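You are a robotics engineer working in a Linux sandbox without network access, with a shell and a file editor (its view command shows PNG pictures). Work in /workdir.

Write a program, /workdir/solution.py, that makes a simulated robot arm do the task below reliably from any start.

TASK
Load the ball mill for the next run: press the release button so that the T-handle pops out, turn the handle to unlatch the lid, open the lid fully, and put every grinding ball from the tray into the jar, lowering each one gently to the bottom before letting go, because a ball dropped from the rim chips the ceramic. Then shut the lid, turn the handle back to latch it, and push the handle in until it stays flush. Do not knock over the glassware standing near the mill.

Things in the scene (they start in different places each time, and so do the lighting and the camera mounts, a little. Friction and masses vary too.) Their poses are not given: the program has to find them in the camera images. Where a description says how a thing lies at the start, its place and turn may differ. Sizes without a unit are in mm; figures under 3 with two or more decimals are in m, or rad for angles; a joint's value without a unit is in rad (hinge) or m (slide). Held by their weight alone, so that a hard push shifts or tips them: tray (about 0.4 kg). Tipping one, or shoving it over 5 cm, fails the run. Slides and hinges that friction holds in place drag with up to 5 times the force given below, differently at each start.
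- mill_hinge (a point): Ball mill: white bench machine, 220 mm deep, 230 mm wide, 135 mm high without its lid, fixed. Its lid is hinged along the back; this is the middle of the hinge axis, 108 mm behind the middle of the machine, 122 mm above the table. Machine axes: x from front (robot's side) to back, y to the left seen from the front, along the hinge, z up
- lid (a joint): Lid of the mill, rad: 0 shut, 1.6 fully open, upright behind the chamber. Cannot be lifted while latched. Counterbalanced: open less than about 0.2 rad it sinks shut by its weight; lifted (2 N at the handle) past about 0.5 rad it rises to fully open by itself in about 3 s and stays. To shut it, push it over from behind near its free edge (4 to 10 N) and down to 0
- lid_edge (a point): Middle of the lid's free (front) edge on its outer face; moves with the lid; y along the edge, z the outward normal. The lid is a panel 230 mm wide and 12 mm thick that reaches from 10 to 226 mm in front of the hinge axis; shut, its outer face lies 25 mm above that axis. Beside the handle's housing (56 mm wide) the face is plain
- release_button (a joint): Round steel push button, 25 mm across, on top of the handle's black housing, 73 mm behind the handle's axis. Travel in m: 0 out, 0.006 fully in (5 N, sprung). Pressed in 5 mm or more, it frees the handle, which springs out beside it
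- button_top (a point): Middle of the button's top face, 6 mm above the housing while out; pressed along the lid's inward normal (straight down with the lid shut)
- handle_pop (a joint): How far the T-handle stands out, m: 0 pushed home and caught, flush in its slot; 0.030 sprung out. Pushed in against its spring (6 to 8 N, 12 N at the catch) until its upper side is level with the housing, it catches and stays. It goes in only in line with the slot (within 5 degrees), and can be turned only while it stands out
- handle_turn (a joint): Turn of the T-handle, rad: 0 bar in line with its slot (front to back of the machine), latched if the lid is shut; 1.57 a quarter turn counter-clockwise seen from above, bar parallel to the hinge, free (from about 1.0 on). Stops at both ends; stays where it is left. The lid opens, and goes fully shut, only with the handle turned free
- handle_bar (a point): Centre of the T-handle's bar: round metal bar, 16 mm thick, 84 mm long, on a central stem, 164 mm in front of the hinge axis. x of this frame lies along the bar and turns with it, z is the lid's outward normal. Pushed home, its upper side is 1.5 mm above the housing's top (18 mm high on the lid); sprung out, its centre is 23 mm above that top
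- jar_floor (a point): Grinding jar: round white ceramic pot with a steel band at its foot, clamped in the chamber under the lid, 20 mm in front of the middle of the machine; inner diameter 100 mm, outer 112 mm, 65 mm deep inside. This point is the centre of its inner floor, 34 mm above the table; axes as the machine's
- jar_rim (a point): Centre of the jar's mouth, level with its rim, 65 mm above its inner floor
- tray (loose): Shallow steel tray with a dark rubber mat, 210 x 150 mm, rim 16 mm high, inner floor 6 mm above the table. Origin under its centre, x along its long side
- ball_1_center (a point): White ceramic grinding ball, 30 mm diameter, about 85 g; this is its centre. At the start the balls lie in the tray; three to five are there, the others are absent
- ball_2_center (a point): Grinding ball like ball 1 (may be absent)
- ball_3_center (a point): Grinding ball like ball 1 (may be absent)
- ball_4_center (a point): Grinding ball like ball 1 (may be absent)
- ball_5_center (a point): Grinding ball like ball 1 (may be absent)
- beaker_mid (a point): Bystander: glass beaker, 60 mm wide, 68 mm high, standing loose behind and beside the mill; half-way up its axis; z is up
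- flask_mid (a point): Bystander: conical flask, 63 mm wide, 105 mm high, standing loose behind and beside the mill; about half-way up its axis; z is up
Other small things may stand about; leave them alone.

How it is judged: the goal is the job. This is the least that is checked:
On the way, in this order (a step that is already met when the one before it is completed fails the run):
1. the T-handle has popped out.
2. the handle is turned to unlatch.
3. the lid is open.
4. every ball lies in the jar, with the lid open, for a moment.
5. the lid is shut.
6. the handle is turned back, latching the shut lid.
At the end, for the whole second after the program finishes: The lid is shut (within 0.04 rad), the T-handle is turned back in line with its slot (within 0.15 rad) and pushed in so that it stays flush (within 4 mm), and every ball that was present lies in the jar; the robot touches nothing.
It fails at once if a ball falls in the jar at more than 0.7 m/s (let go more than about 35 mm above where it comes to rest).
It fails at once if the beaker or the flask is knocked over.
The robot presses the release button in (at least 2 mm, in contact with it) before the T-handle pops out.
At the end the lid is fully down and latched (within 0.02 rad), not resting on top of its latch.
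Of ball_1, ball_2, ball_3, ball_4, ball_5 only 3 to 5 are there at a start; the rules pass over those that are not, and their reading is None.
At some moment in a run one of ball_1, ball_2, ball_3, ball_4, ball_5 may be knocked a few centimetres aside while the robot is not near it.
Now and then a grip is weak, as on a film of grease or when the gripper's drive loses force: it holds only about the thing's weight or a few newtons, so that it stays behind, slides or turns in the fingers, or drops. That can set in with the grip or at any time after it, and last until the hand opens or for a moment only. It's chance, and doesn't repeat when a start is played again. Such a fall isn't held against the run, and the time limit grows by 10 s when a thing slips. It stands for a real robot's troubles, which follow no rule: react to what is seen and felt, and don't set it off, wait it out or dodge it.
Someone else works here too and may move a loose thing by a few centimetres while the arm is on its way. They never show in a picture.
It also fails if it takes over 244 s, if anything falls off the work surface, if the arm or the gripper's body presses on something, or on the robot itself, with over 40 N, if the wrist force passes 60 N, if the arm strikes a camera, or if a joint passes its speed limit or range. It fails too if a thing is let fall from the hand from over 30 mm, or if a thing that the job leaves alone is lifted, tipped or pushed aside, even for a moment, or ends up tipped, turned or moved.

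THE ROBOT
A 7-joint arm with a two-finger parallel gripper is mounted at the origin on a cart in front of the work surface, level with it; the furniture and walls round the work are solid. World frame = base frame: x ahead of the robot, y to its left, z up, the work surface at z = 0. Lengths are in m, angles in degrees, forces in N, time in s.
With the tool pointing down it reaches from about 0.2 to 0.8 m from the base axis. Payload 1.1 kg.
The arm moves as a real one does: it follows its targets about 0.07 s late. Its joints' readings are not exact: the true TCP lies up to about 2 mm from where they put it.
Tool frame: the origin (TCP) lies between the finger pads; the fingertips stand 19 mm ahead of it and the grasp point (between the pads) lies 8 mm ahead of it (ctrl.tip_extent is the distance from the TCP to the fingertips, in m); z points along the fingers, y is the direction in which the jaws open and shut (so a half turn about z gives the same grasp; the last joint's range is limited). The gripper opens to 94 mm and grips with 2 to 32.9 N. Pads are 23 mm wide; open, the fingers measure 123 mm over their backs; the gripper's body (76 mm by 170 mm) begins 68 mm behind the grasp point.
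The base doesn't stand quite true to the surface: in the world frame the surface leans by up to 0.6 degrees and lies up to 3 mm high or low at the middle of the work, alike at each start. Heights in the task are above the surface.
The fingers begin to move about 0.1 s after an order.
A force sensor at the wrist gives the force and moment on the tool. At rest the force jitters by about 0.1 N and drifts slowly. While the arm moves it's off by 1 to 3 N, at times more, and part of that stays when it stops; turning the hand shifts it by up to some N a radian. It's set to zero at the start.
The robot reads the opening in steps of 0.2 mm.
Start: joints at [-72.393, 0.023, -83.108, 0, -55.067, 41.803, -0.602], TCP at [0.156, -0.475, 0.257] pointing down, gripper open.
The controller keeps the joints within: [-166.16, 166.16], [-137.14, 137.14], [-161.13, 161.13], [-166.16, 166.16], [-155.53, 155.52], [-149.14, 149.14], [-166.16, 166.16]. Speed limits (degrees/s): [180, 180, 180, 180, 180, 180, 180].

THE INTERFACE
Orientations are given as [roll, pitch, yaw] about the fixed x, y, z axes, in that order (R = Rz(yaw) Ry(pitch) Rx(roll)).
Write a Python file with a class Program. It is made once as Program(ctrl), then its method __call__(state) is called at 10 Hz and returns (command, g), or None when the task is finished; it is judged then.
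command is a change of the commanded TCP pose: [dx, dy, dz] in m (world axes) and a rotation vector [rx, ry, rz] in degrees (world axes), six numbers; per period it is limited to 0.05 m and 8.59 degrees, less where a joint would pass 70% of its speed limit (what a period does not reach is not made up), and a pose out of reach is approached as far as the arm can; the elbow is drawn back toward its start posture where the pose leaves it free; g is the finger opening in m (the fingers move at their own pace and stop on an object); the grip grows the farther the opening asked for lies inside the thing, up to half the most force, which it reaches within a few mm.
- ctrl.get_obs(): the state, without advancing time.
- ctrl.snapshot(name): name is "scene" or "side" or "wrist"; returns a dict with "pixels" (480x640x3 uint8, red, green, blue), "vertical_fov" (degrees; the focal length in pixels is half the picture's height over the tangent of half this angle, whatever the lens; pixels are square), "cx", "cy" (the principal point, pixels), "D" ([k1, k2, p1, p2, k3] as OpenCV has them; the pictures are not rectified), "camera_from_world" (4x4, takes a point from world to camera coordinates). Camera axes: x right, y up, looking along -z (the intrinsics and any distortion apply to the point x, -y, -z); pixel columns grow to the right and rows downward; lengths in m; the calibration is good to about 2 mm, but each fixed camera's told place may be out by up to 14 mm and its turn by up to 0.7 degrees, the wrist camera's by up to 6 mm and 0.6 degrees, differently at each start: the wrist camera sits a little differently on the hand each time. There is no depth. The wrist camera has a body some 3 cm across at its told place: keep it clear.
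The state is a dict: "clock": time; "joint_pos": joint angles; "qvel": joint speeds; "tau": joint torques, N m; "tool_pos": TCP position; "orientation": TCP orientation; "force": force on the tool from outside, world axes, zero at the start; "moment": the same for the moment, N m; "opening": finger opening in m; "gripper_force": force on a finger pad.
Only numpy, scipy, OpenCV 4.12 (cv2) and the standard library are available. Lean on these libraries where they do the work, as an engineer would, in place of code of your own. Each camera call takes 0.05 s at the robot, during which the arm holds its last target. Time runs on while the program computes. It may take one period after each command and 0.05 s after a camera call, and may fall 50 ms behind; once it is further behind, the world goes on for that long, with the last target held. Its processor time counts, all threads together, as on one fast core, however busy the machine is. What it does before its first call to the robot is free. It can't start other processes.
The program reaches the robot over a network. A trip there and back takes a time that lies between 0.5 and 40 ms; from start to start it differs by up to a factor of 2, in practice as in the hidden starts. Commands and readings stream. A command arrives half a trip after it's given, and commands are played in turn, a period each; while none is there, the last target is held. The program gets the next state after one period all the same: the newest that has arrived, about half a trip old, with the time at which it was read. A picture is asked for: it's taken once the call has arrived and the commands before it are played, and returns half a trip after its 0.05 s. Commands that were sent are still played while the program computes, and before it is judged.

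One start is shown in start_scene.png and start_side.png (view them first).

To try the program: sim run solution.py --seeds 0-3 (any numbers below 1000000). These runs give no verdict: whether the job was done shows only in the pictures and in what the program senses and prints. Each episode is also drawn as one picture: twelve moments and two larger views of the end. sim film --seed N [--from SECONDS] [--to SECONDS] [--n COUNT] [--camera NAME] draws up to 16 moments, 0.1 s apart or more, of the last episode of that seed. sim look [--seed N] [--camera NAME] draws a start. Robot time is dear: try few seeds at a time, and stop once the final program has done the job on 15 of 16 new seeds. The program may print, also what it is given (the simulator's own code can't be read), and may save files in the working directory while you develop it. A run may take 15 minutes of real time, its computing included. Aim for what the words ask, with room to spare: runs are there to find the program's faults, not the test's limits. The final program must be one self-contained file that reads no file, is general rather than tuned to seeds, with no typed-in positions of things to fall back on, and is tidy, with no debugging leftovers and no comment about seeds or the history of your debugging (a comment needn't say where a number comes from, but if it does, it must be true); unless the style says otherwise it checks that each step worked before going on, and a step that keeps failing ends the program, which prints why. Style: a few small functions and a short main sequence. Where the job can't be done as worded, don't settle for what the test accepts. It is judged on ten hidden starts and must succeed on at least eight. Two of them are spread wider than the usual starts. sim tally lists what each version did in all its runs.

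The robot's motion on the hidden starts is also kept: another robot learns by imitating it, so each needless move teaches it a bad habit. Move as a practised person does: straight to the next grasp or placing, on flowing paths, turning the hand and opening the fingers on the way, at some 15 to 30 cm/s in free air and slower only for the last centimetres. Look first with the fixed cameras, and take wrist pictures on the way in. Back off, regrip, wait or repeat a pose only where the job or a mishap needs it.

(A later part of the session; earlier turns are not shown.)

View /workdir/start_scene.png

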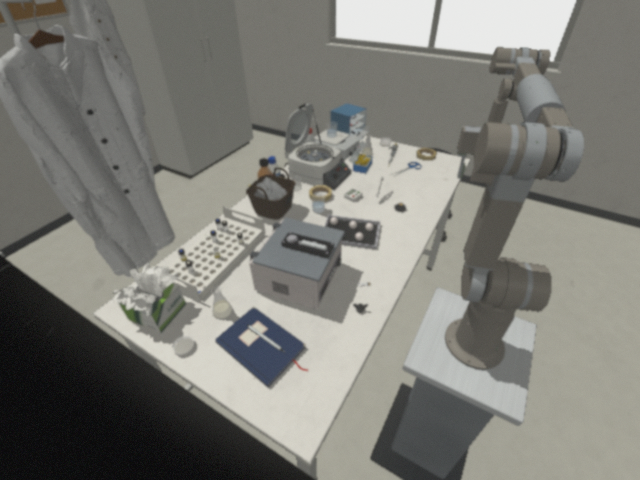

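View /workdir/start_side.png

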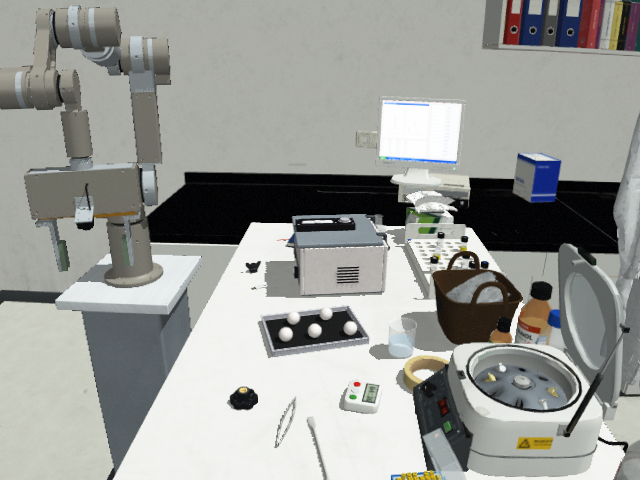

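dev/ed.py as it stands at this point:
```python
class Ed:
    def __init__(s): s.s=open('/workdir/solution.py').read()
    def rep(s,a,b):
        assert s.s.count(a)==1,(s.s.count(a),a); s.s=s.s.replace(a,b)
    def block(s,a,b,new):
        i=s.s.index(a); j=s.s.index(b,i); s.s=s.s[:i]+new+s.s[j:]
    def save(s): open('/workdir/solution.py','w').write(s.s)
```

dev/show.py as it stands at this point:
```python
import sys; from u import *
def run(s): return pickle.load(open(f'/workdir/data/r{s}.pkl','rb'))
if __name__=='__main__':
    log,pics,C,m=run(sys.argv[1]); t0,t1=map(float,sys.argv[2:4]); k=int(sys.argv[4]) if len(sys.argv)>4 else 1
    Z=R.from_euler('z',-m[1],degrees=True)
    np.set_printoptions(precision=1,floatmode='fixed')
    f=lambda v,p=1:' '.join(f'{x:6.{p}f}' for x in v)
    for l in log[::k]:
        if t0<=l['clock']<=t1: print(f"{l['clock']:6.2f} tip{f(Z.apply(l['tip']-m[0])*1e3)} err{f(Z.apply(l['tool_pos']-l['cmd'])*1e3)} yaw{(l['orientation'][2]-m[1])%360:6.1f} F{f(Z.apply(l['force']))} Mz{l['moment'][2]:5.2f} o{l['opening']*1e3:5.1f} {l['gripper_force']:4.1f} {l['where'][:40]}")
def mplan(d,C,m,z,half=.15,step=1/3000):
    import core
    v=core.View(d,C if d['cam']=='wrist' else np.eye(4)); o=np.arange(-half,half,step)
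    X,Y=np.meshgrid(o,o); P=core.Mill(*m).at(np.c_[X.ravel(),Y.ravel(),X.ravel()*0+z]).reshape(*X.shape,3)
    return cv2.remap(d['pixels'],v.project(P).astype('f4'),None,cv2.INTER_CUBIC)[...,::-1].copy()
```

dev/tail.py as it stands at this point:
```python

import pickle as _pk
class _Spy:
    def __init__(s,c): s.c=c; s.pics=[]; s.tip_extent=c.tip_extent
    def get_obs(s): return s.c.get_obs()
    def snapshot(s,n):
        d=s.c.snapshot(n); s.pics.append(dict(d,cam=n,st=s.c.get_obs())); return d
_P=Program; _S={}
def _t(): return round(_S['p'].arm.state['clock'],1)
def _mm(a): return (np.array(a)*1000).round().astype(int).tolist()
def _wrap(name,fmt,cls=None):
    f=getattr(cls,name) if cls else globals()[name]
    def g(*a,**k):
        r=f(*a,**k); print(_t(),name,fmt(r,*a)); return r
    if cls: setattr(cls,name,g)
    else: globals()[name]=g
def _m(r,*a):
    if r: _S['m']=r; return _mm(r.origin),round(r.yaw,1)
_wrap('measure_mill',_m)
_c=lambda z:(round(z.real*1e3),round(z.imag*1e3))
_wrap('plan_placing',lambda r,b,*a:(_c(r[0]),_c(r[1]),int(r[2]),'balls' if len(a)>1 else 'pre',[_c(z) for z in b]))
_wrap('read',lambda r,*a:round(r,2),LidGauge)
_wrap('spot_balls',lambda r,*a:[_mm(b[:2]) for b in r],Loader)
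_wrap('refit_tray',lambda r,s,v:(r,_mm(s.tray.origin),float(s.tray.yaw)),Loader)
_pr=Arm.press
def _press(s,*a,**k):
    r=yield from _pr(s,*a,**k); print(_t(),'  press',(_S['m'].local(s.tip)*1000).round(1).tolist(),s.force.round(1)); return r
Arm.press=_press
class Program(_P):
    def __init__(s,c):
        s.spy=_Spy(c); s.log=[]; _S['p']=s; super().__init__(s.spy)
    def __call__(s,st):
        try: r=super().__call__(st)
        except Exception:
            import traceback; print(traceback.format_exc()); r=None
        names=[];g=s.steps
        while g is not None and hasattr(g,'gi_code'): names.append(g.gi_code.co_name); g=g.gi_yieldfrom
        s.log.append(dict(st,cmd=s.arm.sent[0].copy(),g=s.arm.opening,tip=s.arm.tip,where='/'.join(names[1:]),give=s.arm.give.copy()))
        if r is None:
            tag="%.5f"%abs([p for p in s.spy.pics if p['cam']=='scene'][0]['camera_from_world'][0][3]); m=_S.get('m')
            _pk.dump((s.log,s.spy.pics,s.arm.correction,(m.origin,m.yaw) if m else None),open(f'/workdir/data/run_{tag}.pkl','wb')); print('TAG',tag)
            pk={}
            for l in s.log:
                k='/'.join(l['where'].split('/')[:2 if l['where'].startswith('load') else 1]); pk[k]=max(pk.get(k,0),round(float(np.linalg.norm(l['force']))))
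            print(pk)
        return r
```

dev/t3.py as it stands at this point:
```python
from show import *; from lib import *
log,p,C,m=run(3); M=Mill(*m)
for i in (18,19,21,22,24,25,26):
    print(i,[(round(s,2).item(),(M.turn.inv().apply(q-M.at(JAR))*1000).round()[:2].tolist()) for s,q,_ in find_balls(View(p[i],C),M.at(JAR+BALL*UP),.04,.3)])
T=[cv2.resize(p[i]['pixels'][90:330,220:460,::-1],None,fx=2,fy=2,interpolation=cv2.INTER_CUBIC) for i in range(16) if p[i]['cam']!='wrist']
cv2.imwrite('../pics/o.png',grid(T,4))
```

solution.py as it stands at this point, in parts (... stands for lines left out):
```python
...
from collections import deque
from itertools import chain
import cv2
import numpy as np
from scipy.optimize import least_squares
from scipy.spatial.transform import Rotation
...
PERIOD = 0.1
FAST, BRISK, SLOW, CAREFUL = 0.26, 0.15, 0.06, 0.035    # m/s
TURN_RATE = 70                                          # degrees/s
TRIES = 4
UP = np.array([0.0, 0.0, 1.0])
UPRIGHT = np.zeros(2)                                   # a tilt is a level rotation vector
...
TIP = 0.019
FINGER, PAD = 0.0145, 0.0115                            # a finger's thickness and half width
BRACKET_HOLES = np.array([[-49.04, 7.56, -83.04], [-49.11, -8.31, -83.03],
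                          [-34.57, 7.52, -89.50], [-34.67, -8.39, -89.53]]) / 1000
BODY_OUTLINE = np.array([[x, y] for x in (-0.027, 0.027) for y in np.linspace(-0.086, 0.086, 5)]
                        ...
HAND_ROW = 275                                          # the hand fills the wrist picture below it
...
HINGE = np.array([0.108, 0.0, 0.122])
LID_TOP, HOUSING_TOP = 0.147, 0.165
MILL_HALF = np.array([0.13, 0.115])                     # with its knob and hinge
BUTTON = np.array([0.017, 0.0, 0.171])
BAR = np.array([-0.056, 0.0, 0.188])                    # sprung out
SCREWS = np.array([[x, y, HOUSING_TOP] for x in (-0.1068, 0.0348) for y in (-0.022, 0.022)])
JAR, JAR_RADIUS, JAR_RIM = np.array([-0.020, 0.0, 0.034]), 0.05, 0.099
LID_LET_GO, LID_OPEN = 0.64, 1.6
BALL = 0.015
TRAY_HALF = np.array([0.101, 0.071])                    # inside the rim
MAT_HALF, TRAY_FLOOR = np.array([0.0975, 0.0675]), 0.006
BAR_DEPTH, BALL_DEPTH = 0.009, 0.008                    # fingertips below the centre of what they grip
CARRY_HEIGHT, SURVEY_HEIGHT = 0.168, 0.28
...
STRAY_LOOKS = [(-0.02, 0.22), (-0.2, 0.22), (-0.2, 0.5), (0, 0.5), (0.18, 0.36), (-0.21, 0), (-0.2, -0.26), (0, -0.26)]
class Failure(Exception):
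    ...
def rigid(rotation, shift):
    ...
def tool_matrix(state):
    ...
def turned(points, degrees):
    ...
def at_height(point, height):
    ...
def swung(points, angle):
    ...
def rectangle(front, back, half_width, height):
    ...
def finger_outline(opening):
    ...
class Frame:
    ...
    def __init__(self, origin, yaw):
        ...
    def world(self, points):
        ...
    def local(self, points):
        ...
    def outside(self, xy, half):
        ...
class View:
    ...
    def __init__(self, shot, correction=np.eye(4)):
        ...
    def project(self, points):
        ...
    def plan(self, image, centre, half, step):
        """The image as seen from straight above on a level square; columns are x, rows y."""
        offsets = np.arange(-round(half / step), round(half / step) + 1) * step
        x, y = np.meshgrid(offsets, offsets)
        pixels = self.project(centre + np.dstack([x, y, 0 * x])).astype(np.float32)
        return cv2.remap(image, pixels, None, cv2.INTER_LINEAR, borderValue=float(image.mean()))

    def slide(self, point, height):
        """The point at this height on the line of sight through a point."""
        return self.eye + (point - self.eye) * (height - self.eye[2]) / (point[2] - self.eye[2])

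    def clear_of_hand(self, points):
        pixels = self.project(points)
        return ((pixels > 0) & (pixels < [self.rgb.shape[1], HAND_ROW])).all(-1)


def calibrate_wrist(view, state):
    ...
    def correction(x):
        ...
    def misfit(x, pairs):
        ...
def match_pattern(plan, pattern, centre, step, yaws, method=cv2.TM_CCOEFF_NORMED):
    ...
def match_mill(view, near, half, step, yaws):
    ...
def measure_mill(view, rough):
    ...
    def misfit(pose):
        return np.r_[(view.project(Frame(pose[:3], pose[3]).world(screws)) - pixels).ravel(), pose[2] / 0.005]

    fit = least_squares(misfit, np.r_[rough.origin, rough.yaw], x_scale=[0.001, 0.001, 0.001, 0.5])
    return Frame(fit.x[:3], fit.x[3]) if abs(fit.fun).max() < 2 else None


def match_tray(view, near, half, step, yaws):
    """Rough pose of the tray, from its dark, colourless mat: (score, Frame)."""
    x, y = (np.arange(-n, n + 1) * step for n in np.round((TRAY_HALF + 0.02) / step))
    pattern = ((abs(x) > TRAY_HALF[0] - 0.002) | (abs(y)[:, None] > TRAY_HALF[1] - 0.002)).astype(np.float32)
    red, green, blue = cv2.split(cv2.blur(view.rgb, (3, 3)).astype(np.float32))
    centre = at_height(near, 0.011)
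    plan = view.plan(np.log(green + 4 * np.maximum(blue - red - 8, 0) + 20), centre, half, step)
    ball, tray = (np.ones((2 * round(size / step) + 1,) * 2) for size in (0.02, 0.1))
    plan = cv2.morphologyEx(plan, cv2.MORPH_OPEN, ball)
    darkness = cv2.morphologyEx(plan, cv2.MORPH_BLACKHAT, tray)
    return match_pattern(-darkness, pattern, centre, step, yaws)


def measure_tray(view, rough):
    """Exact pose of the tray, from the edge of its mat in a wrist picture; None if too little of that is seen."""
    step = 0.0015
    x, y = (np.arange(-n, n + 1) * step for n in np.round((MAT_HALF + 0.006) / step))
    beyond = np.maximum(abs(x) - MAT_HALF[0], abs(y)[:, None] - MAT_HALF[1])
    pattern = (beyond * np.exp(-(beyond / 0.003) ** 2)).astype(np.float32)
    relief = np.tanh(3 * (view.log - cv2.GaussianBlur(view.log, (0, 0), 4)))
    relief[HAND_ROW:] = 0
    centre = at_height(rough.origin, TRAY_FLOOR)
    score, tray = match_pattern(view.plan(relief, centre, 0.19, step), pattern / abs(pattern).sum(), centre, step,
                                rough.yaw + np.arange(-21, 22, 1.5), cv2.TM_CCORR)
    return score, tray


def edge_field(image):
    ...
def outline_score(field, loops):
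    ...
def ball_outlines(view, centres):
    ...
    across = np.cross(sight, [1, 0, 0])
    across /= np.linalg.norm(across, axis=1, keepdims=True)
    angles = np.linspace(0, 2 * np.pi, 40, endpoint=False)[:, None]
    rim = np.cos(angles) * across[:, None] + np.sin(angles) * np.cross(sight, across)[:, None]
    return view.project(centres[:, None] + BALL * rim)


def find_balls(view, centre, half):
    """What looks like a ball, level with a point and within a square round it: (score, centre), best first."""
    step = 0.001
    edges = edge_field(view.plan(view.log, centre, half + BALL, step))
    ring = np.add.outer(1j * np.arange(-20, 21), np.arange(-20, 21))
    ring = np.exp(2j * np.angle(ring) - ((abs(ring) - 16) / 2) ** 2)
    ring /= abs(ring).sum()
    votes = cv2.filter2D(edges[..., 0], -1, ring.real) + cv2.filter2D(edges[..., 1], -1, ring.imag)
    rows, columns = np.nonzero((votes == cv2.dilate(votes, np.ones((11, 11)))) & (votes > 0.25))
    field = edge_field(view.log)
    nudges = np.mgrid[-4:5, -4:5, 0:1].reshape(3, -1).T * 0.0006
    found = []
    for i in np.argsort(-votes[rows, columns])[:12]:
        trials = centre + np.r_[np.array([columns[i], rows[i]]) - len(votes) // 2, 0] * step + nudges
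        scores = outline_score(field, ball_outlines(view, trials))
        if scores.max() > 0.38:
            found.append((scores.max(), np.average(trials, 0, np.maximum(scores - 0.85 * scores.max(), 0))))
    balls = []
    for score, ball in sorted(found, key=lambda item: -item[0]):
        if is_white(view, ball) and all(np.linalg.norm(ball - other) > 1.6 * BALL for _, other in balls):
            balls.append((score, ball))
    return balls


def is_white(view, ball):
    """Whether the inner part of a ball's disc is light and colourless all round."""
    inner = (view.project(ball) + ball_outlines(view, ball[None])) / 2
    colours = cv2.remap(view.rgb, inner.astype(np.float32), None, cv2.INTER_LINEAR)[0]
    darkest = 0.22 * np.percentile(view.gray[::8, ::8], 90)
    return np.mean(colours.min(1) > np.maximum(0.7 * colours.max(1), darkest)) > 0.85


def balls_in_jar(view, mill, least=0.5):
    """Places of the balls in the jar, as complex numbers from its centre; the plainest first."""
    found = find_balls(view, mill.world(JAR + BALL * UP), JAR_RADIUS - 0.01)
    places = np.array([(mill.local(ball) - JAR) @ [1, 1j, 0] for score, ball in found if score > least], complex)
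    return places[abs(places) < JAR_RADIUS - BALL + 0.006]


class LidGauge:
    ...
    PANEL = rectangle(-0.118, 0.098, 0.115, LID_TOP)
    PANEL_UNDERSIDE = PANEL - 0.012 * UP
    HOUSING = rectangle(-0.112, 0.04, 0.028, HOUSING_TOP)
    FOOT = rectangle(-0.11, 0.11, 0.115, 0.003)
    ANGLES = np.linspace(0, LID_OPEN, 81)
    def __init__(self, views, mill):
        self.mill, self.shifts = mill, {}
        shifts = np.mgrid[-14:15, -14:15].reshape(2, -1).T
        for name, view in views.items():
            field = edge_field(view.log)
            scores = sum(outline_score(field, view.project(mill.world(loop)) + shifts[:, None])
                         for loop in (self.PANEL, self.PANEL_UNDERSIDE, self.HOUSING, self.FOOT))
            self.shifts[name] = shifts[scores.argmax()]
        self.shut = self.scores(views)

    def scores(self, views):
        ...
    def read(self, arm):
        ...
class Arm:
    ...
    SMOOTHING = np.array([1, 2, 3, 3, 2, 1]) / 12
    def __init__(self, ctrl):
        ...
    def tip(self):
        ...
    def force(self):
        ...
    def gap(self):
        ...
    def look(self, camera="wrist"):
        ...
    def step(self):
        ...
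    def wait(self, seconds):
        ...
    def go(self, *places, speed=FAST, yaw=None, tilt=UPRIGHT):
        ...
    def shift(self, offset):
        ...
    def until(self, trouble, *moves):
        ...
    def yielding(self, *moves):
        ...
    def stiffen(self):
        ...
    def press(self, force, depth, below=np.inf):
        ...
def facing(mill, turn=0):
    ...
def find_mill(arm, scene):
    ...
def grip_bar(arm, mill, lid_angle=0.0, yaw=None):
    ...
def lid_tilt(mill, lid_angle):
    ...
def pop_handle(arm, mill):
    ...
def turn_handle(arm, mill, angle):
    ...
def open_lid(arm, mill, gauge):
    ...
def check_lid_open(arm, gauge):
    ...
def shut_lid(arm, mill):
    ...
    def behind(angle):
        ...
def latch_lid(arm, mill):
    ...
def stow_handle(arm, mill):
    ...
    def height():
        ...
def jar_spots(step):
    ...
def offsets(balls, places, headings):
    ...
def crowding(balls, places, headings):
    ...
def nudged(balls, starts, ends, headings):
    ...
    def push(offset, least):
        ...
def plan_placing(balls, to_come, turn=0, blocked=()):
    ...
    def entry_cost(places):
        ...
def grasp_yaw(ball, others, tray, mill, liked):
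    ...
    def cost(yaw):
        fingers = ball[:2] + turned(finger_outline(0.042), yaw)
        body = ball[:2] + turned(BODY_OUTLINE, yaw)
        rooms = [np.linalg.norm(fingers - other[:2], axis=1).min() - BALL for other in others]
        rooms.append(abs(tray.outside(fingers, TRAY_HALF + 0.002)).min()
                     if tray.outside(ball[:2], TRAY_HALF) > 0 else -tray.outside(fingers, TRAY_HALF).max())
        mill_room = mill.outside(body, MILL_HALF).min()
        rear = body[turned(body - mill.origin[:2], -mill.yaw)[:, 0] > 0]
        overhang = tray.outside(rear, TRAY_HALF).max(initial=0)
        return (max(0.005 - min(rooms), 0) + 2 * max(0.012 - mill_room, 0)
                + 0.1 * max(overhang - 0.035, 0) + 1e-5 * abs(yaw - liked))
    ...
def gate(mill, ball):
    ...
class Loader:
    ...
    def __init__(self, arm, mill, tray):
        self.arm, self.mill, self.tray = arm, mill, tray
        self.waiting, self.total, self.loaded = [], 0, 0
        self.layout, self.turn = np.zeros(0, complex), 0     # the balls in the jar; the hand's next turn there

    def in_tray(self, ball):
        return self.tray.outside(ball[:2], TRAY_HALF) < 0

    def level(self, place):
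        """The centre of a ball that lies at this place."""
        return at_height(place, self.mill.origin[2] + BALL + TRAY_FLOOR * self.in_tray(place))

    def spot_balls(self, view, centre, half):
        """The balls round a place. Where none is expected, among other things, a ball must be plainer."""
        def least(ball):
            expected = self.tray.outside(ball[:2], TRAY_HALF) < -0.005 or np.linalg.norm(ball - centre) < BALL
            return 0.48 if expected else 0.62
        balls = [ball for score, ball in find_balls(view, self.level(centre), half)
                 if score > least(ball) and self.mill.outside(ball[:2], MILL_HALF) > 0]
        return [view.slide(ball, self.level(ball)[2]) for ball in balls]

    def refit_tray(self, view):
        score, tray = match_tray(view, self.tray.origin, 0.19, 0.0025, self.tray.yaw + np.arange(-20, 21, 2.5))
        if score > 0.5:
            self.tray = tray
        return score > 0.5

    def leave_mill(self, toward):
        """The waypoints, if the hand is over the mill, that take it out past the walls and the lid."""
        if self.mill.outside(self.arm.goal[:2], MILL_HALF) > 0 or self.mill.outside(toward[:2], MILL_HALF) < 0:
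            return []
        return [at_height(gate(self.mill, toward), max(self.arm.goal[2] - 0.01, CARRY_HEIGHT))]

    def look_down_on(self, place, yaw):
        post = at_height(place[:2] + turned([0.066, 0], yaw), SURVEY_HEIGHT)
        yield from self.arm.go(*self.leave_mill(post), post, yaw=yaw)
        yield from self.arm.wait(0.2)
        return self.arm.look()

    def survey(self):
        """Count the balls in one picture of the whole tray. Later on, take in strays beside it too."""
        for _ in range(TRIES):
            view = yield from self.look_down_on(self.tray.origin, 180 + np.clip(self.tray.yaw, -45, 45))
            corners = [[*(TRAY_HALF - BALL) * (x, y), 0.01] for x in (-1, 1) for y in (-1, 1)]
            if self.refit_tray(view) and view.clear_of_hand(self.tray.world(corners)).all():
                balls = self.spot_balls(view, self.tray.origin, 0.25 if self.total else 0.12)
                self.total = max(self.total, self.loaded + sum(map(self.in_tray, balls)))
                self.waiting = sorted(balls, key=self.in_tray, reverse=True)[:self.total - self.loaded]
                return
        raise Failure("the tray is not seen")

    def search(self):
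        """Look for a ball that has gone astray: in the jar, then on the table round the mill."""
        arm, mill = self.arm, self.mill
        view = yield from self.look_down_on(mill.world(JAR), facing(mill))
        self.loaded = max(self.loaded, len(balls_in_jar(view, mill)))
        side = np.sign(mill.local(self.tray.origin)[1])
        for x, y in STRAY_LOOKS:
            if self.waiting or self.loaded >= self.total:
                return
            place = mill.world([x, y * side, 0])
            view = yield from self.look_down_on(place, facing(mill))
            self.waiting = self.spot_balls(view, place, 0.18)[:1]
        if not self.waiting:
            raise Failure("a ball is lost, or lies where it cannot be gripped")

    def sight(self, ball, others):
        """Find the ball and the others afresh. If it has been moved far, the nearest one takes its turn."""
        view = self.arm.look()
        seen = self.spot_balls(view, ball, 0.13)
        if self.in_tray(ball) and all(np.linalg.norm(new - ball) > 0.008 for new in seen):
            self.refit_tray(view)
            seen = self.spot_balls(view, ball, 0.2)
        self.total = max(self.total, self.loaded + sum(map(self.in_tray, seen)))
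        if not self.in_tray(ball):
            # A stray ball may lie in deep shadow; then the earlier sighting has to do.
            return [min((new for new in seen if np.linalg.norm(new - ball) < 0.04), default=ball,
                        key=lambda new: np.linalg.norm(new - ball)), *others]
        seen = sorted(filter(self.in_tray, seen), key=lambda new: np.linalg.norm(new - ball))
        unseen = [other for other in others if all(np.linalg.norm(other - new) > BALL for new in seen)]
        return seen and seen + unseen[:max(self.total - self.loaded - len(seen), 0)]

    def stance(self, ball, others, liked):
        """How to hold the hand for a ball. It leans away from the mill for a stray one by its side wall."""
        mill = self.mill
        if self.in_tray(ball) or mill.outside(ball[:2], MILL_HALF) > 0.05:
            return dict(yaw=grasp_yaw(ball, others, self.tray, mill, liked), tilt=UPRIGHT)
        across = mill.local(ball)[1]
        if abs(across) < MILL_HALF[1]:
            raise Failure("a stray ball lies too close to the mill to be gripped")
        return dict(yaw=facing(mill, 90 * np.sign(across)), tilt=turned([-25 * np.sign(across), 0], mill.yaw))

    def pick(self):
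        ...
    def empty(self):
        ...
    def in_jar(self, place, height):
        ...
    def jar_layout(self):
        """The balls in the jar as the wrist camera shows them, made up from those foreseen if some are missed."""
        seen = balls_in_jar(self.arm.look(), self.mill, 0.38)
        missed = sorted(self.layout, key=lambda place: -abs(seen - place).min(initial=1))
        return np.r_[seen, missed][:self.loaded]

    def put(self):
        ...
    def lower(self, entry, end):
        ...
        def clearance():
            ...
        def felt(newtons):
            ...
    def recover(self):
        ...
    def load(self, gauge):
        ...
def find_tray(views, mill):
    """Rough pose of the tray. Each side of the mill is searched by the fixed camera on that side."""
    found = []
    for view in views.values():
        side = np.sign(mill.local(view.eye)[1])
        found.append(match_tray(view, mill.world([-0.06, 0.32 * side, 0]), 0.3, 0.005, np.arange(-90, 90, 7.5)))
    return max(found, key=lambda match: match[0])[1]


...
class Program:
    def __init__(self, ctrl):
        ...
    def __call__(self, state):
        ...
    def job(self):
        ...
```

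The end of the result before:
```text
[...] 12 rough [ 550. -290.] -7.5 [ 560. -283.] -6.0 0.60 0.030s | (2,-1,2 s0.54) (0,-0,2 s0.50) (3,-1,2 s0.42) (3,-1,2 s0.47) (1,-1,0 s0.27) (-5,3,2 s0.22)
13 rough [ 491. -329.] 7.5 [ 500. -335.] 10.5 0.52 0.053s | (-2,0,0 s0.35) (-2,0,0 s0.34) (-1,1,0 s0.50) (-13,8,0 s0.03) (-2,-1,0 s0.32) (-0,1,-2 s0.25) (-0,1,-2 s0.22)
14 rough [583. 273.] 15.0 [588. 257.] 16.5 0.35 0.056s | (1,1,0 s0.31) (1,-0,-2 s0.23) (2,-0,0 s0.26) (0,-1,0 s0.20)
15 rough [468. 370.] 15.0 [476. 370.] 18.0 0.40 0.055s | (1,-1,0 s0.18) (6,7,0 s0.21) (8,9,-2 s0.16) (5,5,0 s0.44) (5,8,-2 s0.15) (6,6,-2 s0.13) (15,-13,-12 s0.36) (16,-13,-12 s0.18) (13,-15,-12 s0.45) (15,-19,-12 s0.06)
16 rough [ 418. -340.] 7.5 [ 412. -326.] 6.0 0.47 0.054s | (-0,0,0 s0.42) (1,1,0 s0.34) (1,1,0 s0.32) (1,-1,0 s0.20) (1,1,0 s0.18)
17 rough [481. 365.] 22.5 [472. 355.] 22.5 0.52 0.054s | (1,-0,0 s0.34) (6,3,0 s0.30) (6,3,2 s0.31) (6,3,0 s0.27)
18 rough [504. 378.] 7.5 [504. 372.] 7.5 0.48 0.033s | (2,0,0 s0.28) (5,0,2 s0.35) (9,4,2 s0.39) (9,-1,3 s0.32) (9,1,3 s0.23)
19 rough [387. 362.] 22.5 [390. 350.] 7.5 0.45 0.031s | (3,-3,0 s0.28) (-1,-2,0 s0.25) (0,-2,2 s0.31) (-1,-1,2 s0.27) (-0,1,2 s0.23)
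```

```bash
cd /workdir/dev; cat > e27.py <<'E'
from ed import *
e=Ed()
e.rep('''"""Exact pose of the tray, from the edge of its mat in a wrist picture; None if too little of that is seen."""''','''"""Exact pose of the tray, from the edge of its mat in a wrist picture: (score, Frame)."""''')
e.rep('''    score, tray = match_pattern(view.plan(relief, centre, 0.19, step), pattern / abs(pattern).sum(), centre, step,
                                rough.yaw + np.arange(-21, 22, 1.5), cv2.TM_CCORR)
    return score, tray
''','''    plan, yaws = view.plan(relief, centre, 0.19, step), rough.yaw + np.arange(-21, 22, 1.5)
    return match_pattern(plan, pattern / abs(pattern).sum(), centre, step, yaws, cv2.TM_CCORR)
''')
e.block('def match_tray(view','def measure_tray','''def match_tray(view, near):
    """Rough pose of the tray, from its dark, colourless mat: (score, Frame)."""
    step = 0.005
    x, y = (np.arange(-n, n + 1) * step for n in np.round((MAT_HALF + 0.025) / step))
    pattern = ((abs(x) > MAT_HALF[0]) | (abs(y)[:, None] > MAT_HALF[1])).astype(np.float32)
    red, green, blue = cv2.split(cv2.blur(view.rgb, (3, 3)).astype(np.float32))
    centre = at_height(near, 0.011)
    plan = view.plan(np.log(green + 4 * np.maximum(blue - red - 8, 0) + 20), centre, 0.3, step)
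    ball, tray = (np.ones((2 * round(size / step) + 1,) * 2) for size in (0.02, 0.1))
    plan = cv2.morphologyEx(plan, cv2.MORPH_OPEN, ball)
    darkness = cv2.morphologyEx(plan, cv2.MORPH_BLACKHAT, tray)
    return match_pattern(-darkness, pattern, centre, step, np.arange(-90, 90, 7.5))


''')
e.rep("match_tray(view, mill.world([-0.06, 0.32 * side, 0]), 0.3, 0.005, np.arange(-90, 90, 7.5))","match_tray(view, mill.world([-0.06, 0.32 * side, 0]))")
e.rep('''        if is_white(view, ball) and all(np.linalg.norm(ball - other) > 1.6 * BALL for _, other in balls):
''','''        apart = all(np.linalg.norm(ball - other) > 1.6 * BALL for _, other in balls)
        if apart and view.clear_of_hand(ball) and whiteness(view, ball) > 0.7:
''')
e.rep("[:12]:","[:16]:")
e.block('def is_white(view','def balls_in_jar','''def whiteness(view, ball):
    """How much lighter a ball's disc is than the darker part of its surroundings; 0 if it is coloured."""
    middle = view.project(ball)
    outline = ball_outlines(view, ball[None]) - middle
    inner, outer = (cv2.remap(view.rgb, (middle + scale * outline).astype(np.float32), None, cv2.INTER_LINEAR)[0]
                    for scale in (0.5, 1.4))
    if np.mean(inner.min(1) > 0.7 * inner.max(1)) < 0.85:
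        return 0
    return np.percentile(inner, 25) / (np.percentile(outer, 20) + 1)


''')
e.block('    def spot_balls(self','    def leave_mill','''    def balls_in_tray(self, view):
        """The balls that stand out white from the tray's mat. They are counted toward the total."""
        balls = [ball for score, ball in find_balls(view, self.level(self.tray.origin), 0.12)
                 if score > 0.45 and self.in_tray(ball) and whiteness(view, ball) > 1.8]
        self.total = max(self.total, self.loaded + len(balls))
        return balls

    def strays(self, view, place, half, least=0.62):
        """What may be balls on the table round a place, the plainest first."""
        height = self.mill.origin[2] + BALL
        return [ball for score, ball in find_balls(view, at_height(place, height), half)
                if score > least and not self.in_tray(ball) and self.mill.outside(ball[:2], MILL_HALF) > 0]

    def refit_tray(self, view):
        score, tray = measure_tray(view, self.tray)
        if score > 0.1:
            self.tray = tray
        return score

''')
e.block('    def level(self','    def balls_in_tray','')
e.rep("find_balls(view, self.level(self.tray.origin), 0.12)","find_balls(view, at_height(self.tray.origin, height), 0.12)")
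e.rep('''They are counted toward the total."""
''','''They are counted toward the total."""
        height = self.mill.origin[2] + TRAY_FLOOR + BALL
''')
e.block('    def slide(self','    def clear_of_hand','')
e.block('    def survey(self','    def search','''    def survey(self):
        """Count the balls in one picture of the whole tray. If one is missing, look for it beside the tray."""
        corners = [[*(TRAY_HALF - BALL) * (x, y), 0.01] for x in (-1, 1) for y in (-1, 1)]
        for _ in range(TRIES):
            view = yield from self.look_down_on(self.tray.origin, 180 + np.clip(self.tray.yaw, -45, 45))
            if self.refit_tray(view) > 0.2 and view.clear_of_hand(self.tray.world(corners)).all():
                self.waiting = self.balls_in_tray(view)
                if self.loaded + len(self.waiting) < self.total:
                    self.waiting += self.strays(view, self.tray.origin, 0.25)[:1]
                return
        raise Failure("the tray is not seen")

''')
e.rep("self.spot_balls(view, place, 0.18)[:1]","self.strays(view, place, 0.18)[:1]")
e.block('    def sight(self','    def stance','''    def sight(self, ball, others):
        """Find the ball and the others afresh. If it has been moved far, the nearest one takes its turn."""
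        view = self.arm.look()
        if not self.in_tray(ball):
            # Only a thing on the table keeps its place from a new viewpoint; the flask's mouth does not.
            seen = [new for new in self.strays(view, ball, 0.02, 0.45) if np.linalg.norm(new - ball) < BALL]
            return seen and [seen[0], *others]
        self.refit_tray(view)
        seen = sorted(self.balls_in_tray(view), key=lambda new: np.linalg.norm(new - ball))
        unseen = [other for other in others if all(np.linalg.norm(other - new) > BALL for new in seen)]
        return seen and seen + unseen[:self.total - self.loaded - len(seen)]

''')
e.rep('''        rooms = [np.linalg.norm(fingers - other[:2], axis=1).min() - BALL for other in others]
        rooms.append(abs(tray.outside(fingers, TRAY_HALF + 0.002)).min()
                     if tray.outside(ball[:2], TRAY_HALF) > 0 else -tray.outside(fingers, TRAY_HALF).max())
''','''        rooms = [np.linalg.norm(fingers - other[:2], axis=1).min() - BALL for other in others]
        past_rim = tray.outside(fingers, TRAY_HALF)
        rooms.append(-past_rim.max() if tray.outside(ball[:2], TRAY_HALF) < 0 else past_rim.min() - 0.004)
''')
e.rep("max(0.005 - min(rooms), 0)","max(0.008 - min(rooms), 0)")
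e.save()
E
python3 e27.py; sed -i "s/_wrap('spot_balls',lambda r,\*a:\[_mm(b\[:2\]) for b in r\],Loader)/[_wrap(n,lambda r,*a:[_mm(b[:2]) for b in r],Loader) for n in ('balls_in_tray','strays')]/; s/(r,_mm(s.tray.origin)/(round(r,2),_mm(s.tray.origin)/" tail.py
cat > t17.py <<'E'
import sys,time; sys.path.insert(0,'..')
from show import *
import solution as S
for s in [2,3,5,6,7,8,9,10,11,12,13,14,15,16,17,18,19]:
    log,pics,C,m=run(s); M=S.Frame(*m); o=[]
    L=S.Loader(None,M,S.find_tray({'scene':S.View(pics[1]),'side':S.View(pics[2])},M)); o.append(f'{(L.tray.origin[:2]*1e3).round()} {L.tray.yaw}')
    for i,p in enumerate(pics):
        if p['cam']!='wrist' or p['st']['clock']<8: continue
        v=S.View(p,C)
        if M.outside(p['st']['tool_pos'][:2],S.MILL_HALF)<0: o.append(f'J{len(S.balls_in_jar(v,M))}/{len(S.balls_in_jar(v,M,.38))}'); continue
        L.refit_tray(v); b=L.balls_in_tray(v); st=L.strays(v,L.tray.origin,.25)
        o.append(f'T{len(b)}'+''.join(f'{(a[:2]*1e3).round()}' for a in st))
    print(s,*o)
for s in range(16):
    d=load(s); print(d.keys() if s==0 else '',end='')
E
python3 t17.py
```

```text
2 [ 527. -244.] -7.5 T5 T5 J0/0 T4 J1/1 T3 J2/2 T2 J3/3 T1 J4/4
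3 [ 580. -291.] 7.5 T5 T5 J0/0 T4 J1/2 T3 T2[ 485. -183.] T2 J3/3 T1[ 482. -189.] J3/3 T1[ 482. -186.] T0 T0[ 481. -185.] T0[ 485. -186.] J4/4
5 [478. 220.] 0.0 T3 T3 J0/0 T2 J1/1 T1 J2/3
6 [486. 322.] -7.5 T5 T5 J0/0 T4 J1/1 J1/1 J1/1 T3 T4 J1/1 T3[331.  60.] J2/2 T2 J3/3 J3/4 T1 J4/5 J4/4
7 [ 539. -281.] -7.5 T4 T4 J0/1 T3 J1/1 T2 J2/2 J2/2 T1 J3/3
8 [439. 342.] 0.0 T3 T3 J0/2 T2 J1/3 T1 J2/4
9 [521. 369.] 15.0 T3 T3 J0/0 T2 J1/1 T1 J2/2
10 [ 484. -225.] 15.0 T4 T4 J0/0 T2 T3 T3 J1/1 T2 J2/2 T1 J3/3
11 [442. 292.] -22.5 T5 T5 J0/0 T4 J1/1 T3 J2/2 T2 T2 T2 J3/3 T1 J3/4
12 [ 550. -290.] -7.5 T4 T4 T4 T3 J0/0 T3 J1/1 T2 J2/2 T1 J2/5
13 [ 491. -329.] 7.5 T5 T5 J0/0 T4 J0/1 T3[ 482. -119.] T0[ 480. -118.] J1/1 T3 J2/2 T2 J2/3 T1 J1/3
14 [583. 273.] 15.0 T4[727. 117.] T4 J0/0 T3 J0/0 T2 J2/2 T1 J2/3
15 [468. 370.] 15.0 T3 T3 J0/0 T2 J1/1 T1 T1 J2/2 T1 T1 J2/3 T0 J3/3 T0 T0 T0 J3/4
16 [ 418. -340.] 7.5 T5 T5 J0/0 T3 J1/1 T3 J2/2 T2 J3/3 T1 J4/4
17 [481. 365.] 22.5 T4 T4 J0/0 T3 J1/1 T2 J2/2 T1 J3/3
18 [504. 378.] 7.5 T5 T5 J0/0 T4 J1/1 T3 J2/2 T2 J3/4 T1 J4/6
19 [387. 362.] 22.5 T5 T5 J0/0 T3 J1/1 T3 J1/2 T2 J0/2 T1 J0/4
dict_keys(['scene', 'side', 'wrist', 'st'])
```

```bash
cd /workdir/dev; cat > t18.py <<'E'
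import sys,time; sys.path.insert(0,'..')
from show import *
import solution as S
W=S.whiteness; T=[]
log,pics,C,m=run(6); v=S.View(pics[16],C); print('knob',W(v,np.array([.331,.060,m[0][2]+.015])))
S.whiteness=lambda v,b:1
for s in [8,12,13,14,15,18,19,11,9]:
    log,pics,C,m=run(s); M=S.Frame(*m); o=[]
    for i,p in enumerate(pics):
        if p['cam']!='wrist' or p['st']['clock']<20 or M.outside(p['st']['tool_pos'][:2],S.MILL_HALF)>0: continue
        v=S.View(p,C); c=M.world(S.JAR+S.BALL*S.UP)
        im=v.plan(v.rgb.astype('f4'),c,.06,.0004).clip(0,255).astype('u1')[...,::-1].copy()
        for sc,b in S.find_balls(v,c,.04):
            q=tuple(((b-c)[:2]/.0004+150).round().astype(int)); cv2.circle(im,q,37,(0,0,255),1); cv2.putText(im,f'{sc:.2f} {W(v,b):.1f}',(q[0]-35,q[1]),0,.5,(255,0,0),2)
        cv2.putText(im,f'{s}/{i}',(5,20),0,.7,(0,255,255),2); T.append(im)
cv2.imwrite('../pics/o.png',grid(T,7))
E
python3 t18.py
```

View /workdir/pics/o.png

```text
knob 0
```

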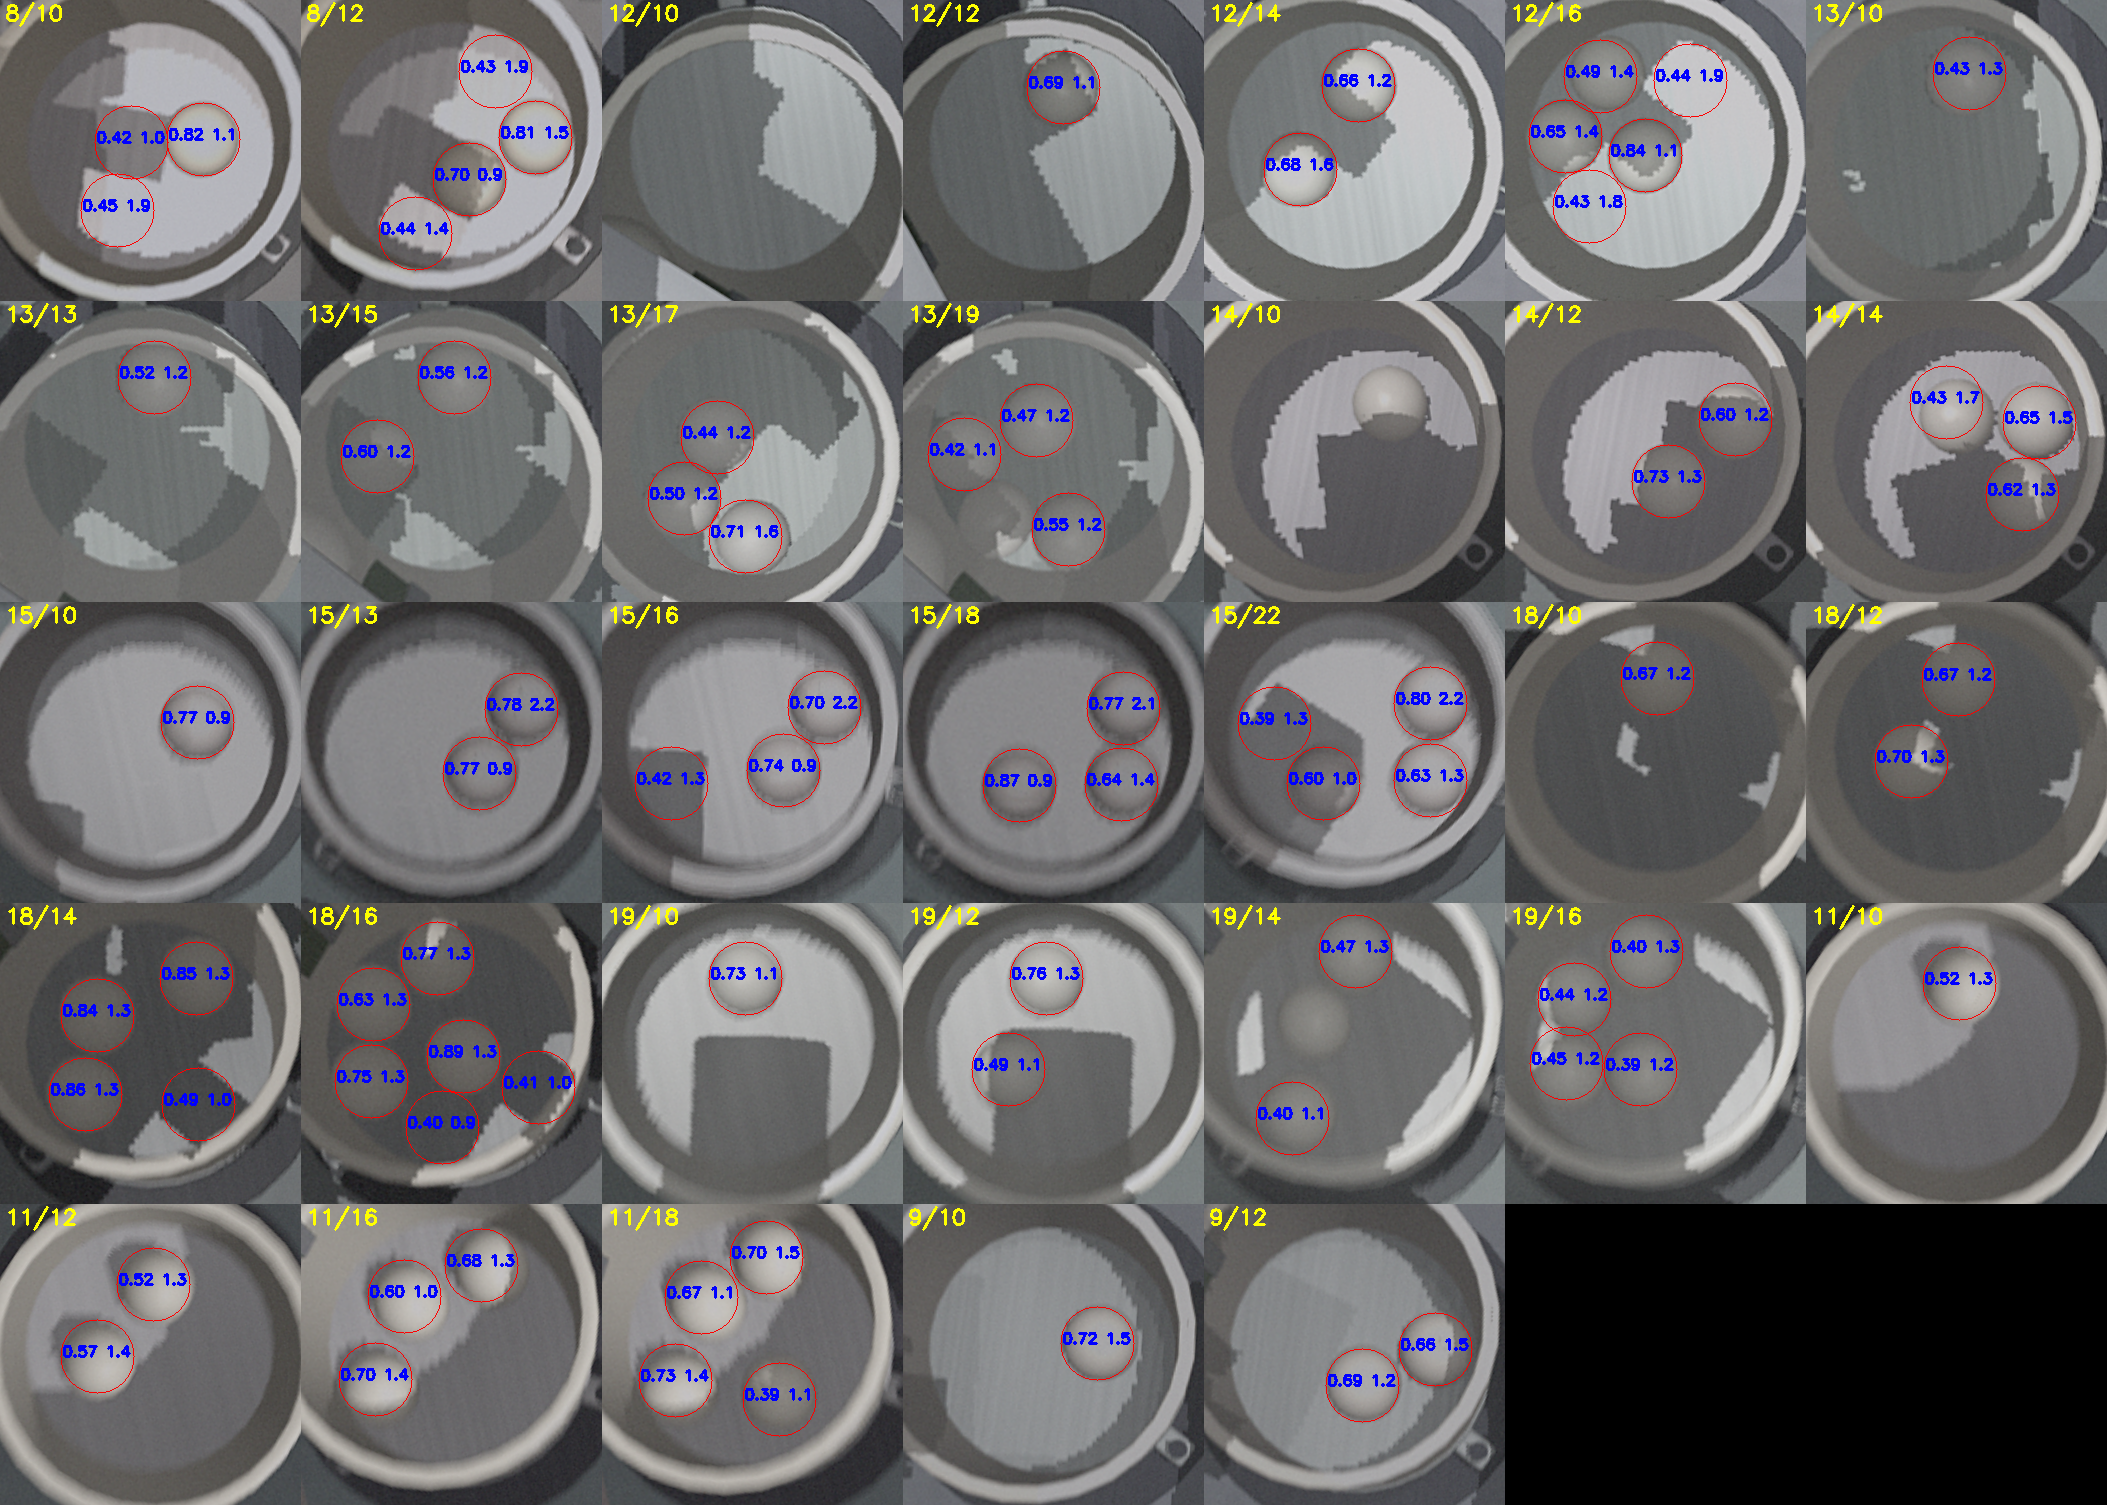

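```bash
cd /workdir/dev; cat > t19.py <<'E'
import sys,time; sys.path.insert(0,'..')
from show import *
import solution as S
P=[]
for s in [2,3,5,7,8,9,10,11,12,13,14,15,16,17,18,19]:
    log,pics,C,m=run(s); M=S.Frame(*m)
    rel=[b['clock'] for a,b in zip(log,log[1:]) if a['g']==.016 and b['g']==.034]
    for i,p in enumerate(pics):
        if p['cam']!='wrist' or p['st']['clock']<14 or M.outside(p['st']['tool_pos'][:2],S.MILL_HALF)>0: continue
        P.append((s,i,S.View(p,C),M,sum(t<p['st']['clock'] for t in rel)))
def mk(eps):
    def ef(image):
        image = cv2.GaussianBlur(image, (0, 0), 1.2)
        dx, dy = cv2.Sobel(image, cv2.CV_32F, 1, 0), cv2.Sobel(image, cv2.CV_32F, 0, 1)
        if image.ndim==2: dx,dy=dx[...,None],dy[...,None]
        return np.dstack([(dx*dx-dy*dy).sum(2), 2*(dx*dy).sum(2)]) / ((dx*dx+dy*dy).sum(2)+eps)[...,None]
    return ef
fb=S.find_balls
for k,sig,eps in [(0,1,.015),(0,1,.005),(2,1,.015),(3,1.5,.015),(5,1.5,.015),(5,2,.015),(8,2,.015),(5,2,.005),(8,2.5,.03),(12,2.5,.03)]:
    S.edge_field=mk(eps); tr=[];fa=[];bad=0
    for s,i,v,M,n in P:
        c=np.log(v.rgb.astype('f4')+20); g=np.log(v.gray+20)
        v.log=np.dstack([g,k*cv2.GaussianBlur(c[...,0]-c[...,2],(0,0),sig)])
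        v.plan=lambda im,ce,h,st,v=v: np.dstack([S.View.plan(v,np.ascontiguousarray(im[...,j]),ce,h,st) for j in range(2)])
        sc=[a for a,b in fb(v,M.world(S.JAR+S.BALL*S.UP),.04) if np.linalg.norm((M.local(b)-S.JAR)[:2])<.041]+[0]*6
        tr+=sc[:n]; fa.append(sc[n])
    print(k,sig,eps,len(tr),'true low',np.sort(tr)[[0,1,2,4,6,9,14]].round(2),'false high',np.sort(fa)[::-1][:5].round(2))
E
python3 t19.py
```

```text
0 1 0.015 92 true low [0.   0.   0.   0.39 0.4  0.43 0.47] false high [0.94 0.91 0.9  0.9  0.86]
0 1 0.005 92 true low [0.   0.52 0.53 0.54 0.55 0.56 0.6 ] false high [0.97 0.94 0.94 0.93 0.89]
2 1 0.015 92 true low [0.   0.46 0.49 0.51 0.51 0.56 0.64] false high [0.95 0.92 0.91 0.91 0.9 ]
3 1.5 0.015 92 true low [0.41 0.47 0.52 0.56 0.58 0.6  0.68] false high [0.95 0.92 0.92 0.92 0.91]
5 1.5 0.015 92 true low [0.44 0.49 0.57 0.62 0.65 0.7  0.75] false high [0.96 0.94 0.94 0.93 0.93]
5 2 0.015 92 true low [0.41 0.49 0.54 0.6  0.63 0.68 0.71] false high [0.96 0.94 0.93 0.93 0.92]
8 2 0.015 92 true low [0.41 0.49 0.56 0.59 0.68 0.72 0.78] false high [0.97 0.95 0.95 0.94 0.94]
5 2 0.005 92 true low [0.47 0.57 0.63 0.67 0.71 0.77 0.8 ] false high [0.98 0.96 0.96 0.95 0.95]
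8 2.5 0.03 92 true low [0.   0.44 0.47 0.48 0.56 0.65 0.68] false high [0.94 0.92 0.92 0.9  0.9 ]
12 2.5 0.03 92 true low [0.   0.46 0.47 0.49 0.6  0.68 0.74] false high [0.96 0.94 0.94 0.93 0.92]
```

```bash
cd /workdir/dev; sed -i 's/for s in \[2,3,5,7,8,/for s in [8,/; s/for k,sig,eps in .*/for k,sig,eps in [(0,1,.015),(0,1,.005),(5,1,.015),(5,1.5,.015),(8,1.5,.015),(8,2,.015),(5,1.5,.005),(5,2,.005),(8,1.5,.005),(5,1.5,.002)]:/' t19.py; python3 t19.py
```

```text
0 1 0.015 92 true low [0.   0.   0.   0.39 0.4  0.43 0.47] false high [0.49 0.46 0.45 0.44 0.44]
0 1 0.005 92 true low [0.   0.52 0.53 0.54 0.55 0.56 0.6 ] false high [0.52 0.51 0.48 0.47 0.47]
5 1 0.015 92 true low [0.45 0.49 0.58 0.63 0.67 0.71 0.76] false high [0.49 0.48 0.47 0.45 0.45]
5 1.5 0.015 92 true low [0.44 0.49 0.57 0.62 0.65 0.7  0.75] false high [0.49 0.48 0.48 0.45 0.45]
8 1.5 0.015 92 true low [0.44 0.49 0.57 0.62 0.7  0.74 0.79] false high [0.5  0.49 0.48 0.48 0.46]
8 2 0.015 92 true low [0.41 0.49 0.56 0.59 0.68 0.72 0.78] false high [0.52 0.49 0.48 0.48 0.46]
5 1.5 0.005 92 true low [0.48 0.56 0.65 0.68 0.74 0.78 0.81] false high [0.53 0.52 0.51 0.5  0.5 ]
5 2 0.005 92 true low [0.47 0.57 0.63 0.67 0.71 0.77 0.8 ] false high [0.54 0.53 0.51 0.5  0.49]
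8 1.5 0.005 92 true low [0.46 0.53 0.62 0.66 0.75 0.78 0.82] false high [0.54 0.54 0.51 0.51 0.49]
5 1.5 0.002 92 true low [0.52 0.58 0.68 0.71 0.74 0.81 0.84] false high [0.56 0.55 0.52 0.52 0.51]
```

```bash
cd /workdir/dev; cat > e28.py <<'E'
from ed import *
e=Ed()
e.rep("cv2.remap(image, pixels, None, cv2.INTER_LINEAR, borderValue=float(image.mean()))","cv2.remap(image, pixels, None, cv2.INTER_LINEAR, borderValue=cv2.mean(image))")
e.rep('''    dx, dy = cv2.Sobel(image, cv2.CV_32F, 1, 0), cv2.Sobel(image, cv2.CV_32F, 0, 1)
    return np.dstack([dx * dx - dy * dy, 2 * dx * dy]) / (dx * dx + dy * dy + 0.015)[..., None]
''','''    dx, dy = (np.atleast_3d(cv2.Sobel(image, cv2.CV_32F, *order)) for order in ((1, 0), (0, 1)))
    xx, yy, xy = (np.einsum("ijk,ijk->ij", *pair) for pair in ((dx, dx), (dy, dy), (dx, dy)))
    return np.dstack([xx - yy, 2 * xy]) / (xx + yy + 0.015)[..., None]
''')
e.rep("def find_balls(view, centre, half):","def find_balls(view, image, centre, half):")
e.rep("edge_field(view.plan(view.log, centre, half + BALL, step))","edge_field(view.plan(image, centre, half + BALL, step))")
e.rep('''    field = edge_field(view.log)
    nudges''','''    field = edge_field(image)
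    nudges''')
e.rep("scores.max() > 0.38","scores.max() > 0.42")
e.rep("def balls_in_jar(view, mill, least=0.5):","def balls_in_jar(view, mill, least=0.53):")
e.rep('''the plainest first."""
    found = find_balls(view, mill.world''','''the plainest first.
    In shadow they are as grey as its floor, but warmer in colour."""
    red, _, blue = cv2.split(view.rgb.astype(np.float32) + 20)
    tones = np.dstack([view.log, 5 * cv2.GaussianBlur(np.log(red / blue), (0, 0), 1)])
    found = find_balls(view, tones, mill.world''')
e.rep("find_balls(view, at_height(self.tray","find_balls(view, view.log, at_height(self.tray")
e.rep("find_balls(view, at_height(place","find_balls(view, view.log, at_height(place")
e.rep("self.mill, 0.38)","self.mill, 0.43)")
e.rep('''                if score > least and not self.in_tray(ball) and self.mill.outside(ball[:2], MILL_HALF) > 0]''','''                if score > least and not self.in_tray(ball) and self.mill.outside(ball[:2], MILL_HALF) > 0]''')
e.save()
E
python3 e28.py; sed -i 's/,.38)/,.43)/' t17.py; cat >> t17.py <<'E'
log,pics,C,m=run(6); v=S.View(pics[16],C)
for sc,b in S.find_balls(v,v.log,np.array([.331,.060,m[0][2]+.015]),.03): print(sc,b,S.whiteness(v,b),v.project(b)); cv2.imwrite('../pics/o.png',v.rgb[...,::-1])
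M=S.Frame(*m)
for f in (lambda:S.balls_in_jar(S.View(pics[15],C),M),lambda:L.refit_tray(v),lambda:L.balls_in_tray(v),lambda:S.View(pics[15],C)):
    t=time.process_time(); f(); print(time.process_time()-t)
E
python3 t17.py
```

```text
2 [ 527. -244.] -7.5 T5 T5 J0/0 T4 J1/1 T3 J2/2 T2 J3/3 T1 J4/4
3 [ 580. -291.] 7.5 T5 T5 J0/0 T4 J1/2 T3 T2[ 485. -183.] T2 J3/3 T1[ 482. -189.] J3/3 T1[ 482. -186.] T0 T0[ 481. -185.] T0[ 485. -186.] J4/4
5 [478. 220.] 0.0 T3 T3 J0/0 T2 J1/1 T1 J2/2
6 [486. 322.] -7.5 T5 T5 J0/0 T4 J1/1 J1/1 J1/1 T3 T4 J1/1 T3[331.  60.] J2/2 T2 J3/3 J3/3 T1 J4/4 J4/4
7 [ 539. -281.] -7.5 T4 T4 J0/0 T3 J1/1 T2 J2/2 J2/2 T1 J3/3
8 [439. 342.] 0.0 T3 T3 J0/2 T2 J1/2 T1 J2/3
9 [521. 369.] 15.0 T3 T3 J0/0 T2 J1/1 T1 J2/2
10 [ 484. -225.] 15.0 T4 T4 J0/0 T2 T3 T3 J1/1 T2 J2/2 T1 J3/3
11 [442. 292.] -22.5 T5 T5 J0/0 T4 J1/1 T3 J2/2 T2 T2 T2 J3/3 T1 J4/4
12 [ 550. -290.] -7.5 T4 T4 T4 T3 J0/0 T3 J1/1 T2 J2/2 T1 J3/4
13 [ 491. -329.] 7.5 T5 T5 J0/0 T4 J1/1 T3[ 482. -119.] T0[ 480. -118.] J1/1 T3 J2/2 T2 J3/3 T1 J3/4
14 [583. 273.] 15.0 T4[727. 117.] T4 J0/0 T3 J1/1 T2 J2/2 T1 J3/3
15 [468. 370.] 15.0 T3 T3 J0/0 T2 J1/1 T1 T1 J2/2 T1 T1 J2/3 T0 J3/3 T0 T0 T0 J3/3
16 [ 418. -340.] 7.5 T5 T5 J0/0 T3 J1/1 T3 J2/2 T2 J3/3 T1 J4/4
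17 [481. 365.] 22.5 T4 T4 J0/0 T3 J1/1 T2 J2/2 T1 J3/3
18 [504. 378.] 7.5 T5 T5 J0/0 T4 J1/1 T3 J2/2 T2 J3/4 T1 J4/5
19 [387. 362.] 22.5 T5 T5 J0/0 T3 J1/1 T3 J2/2 T2 J3/3 T1 J3/4
dict_keys(['scene', 'side', 'wrist', 'st'])0.04153376800000075
0.05669899200000117
0.041586236000000554
0.0009341820000017265
```

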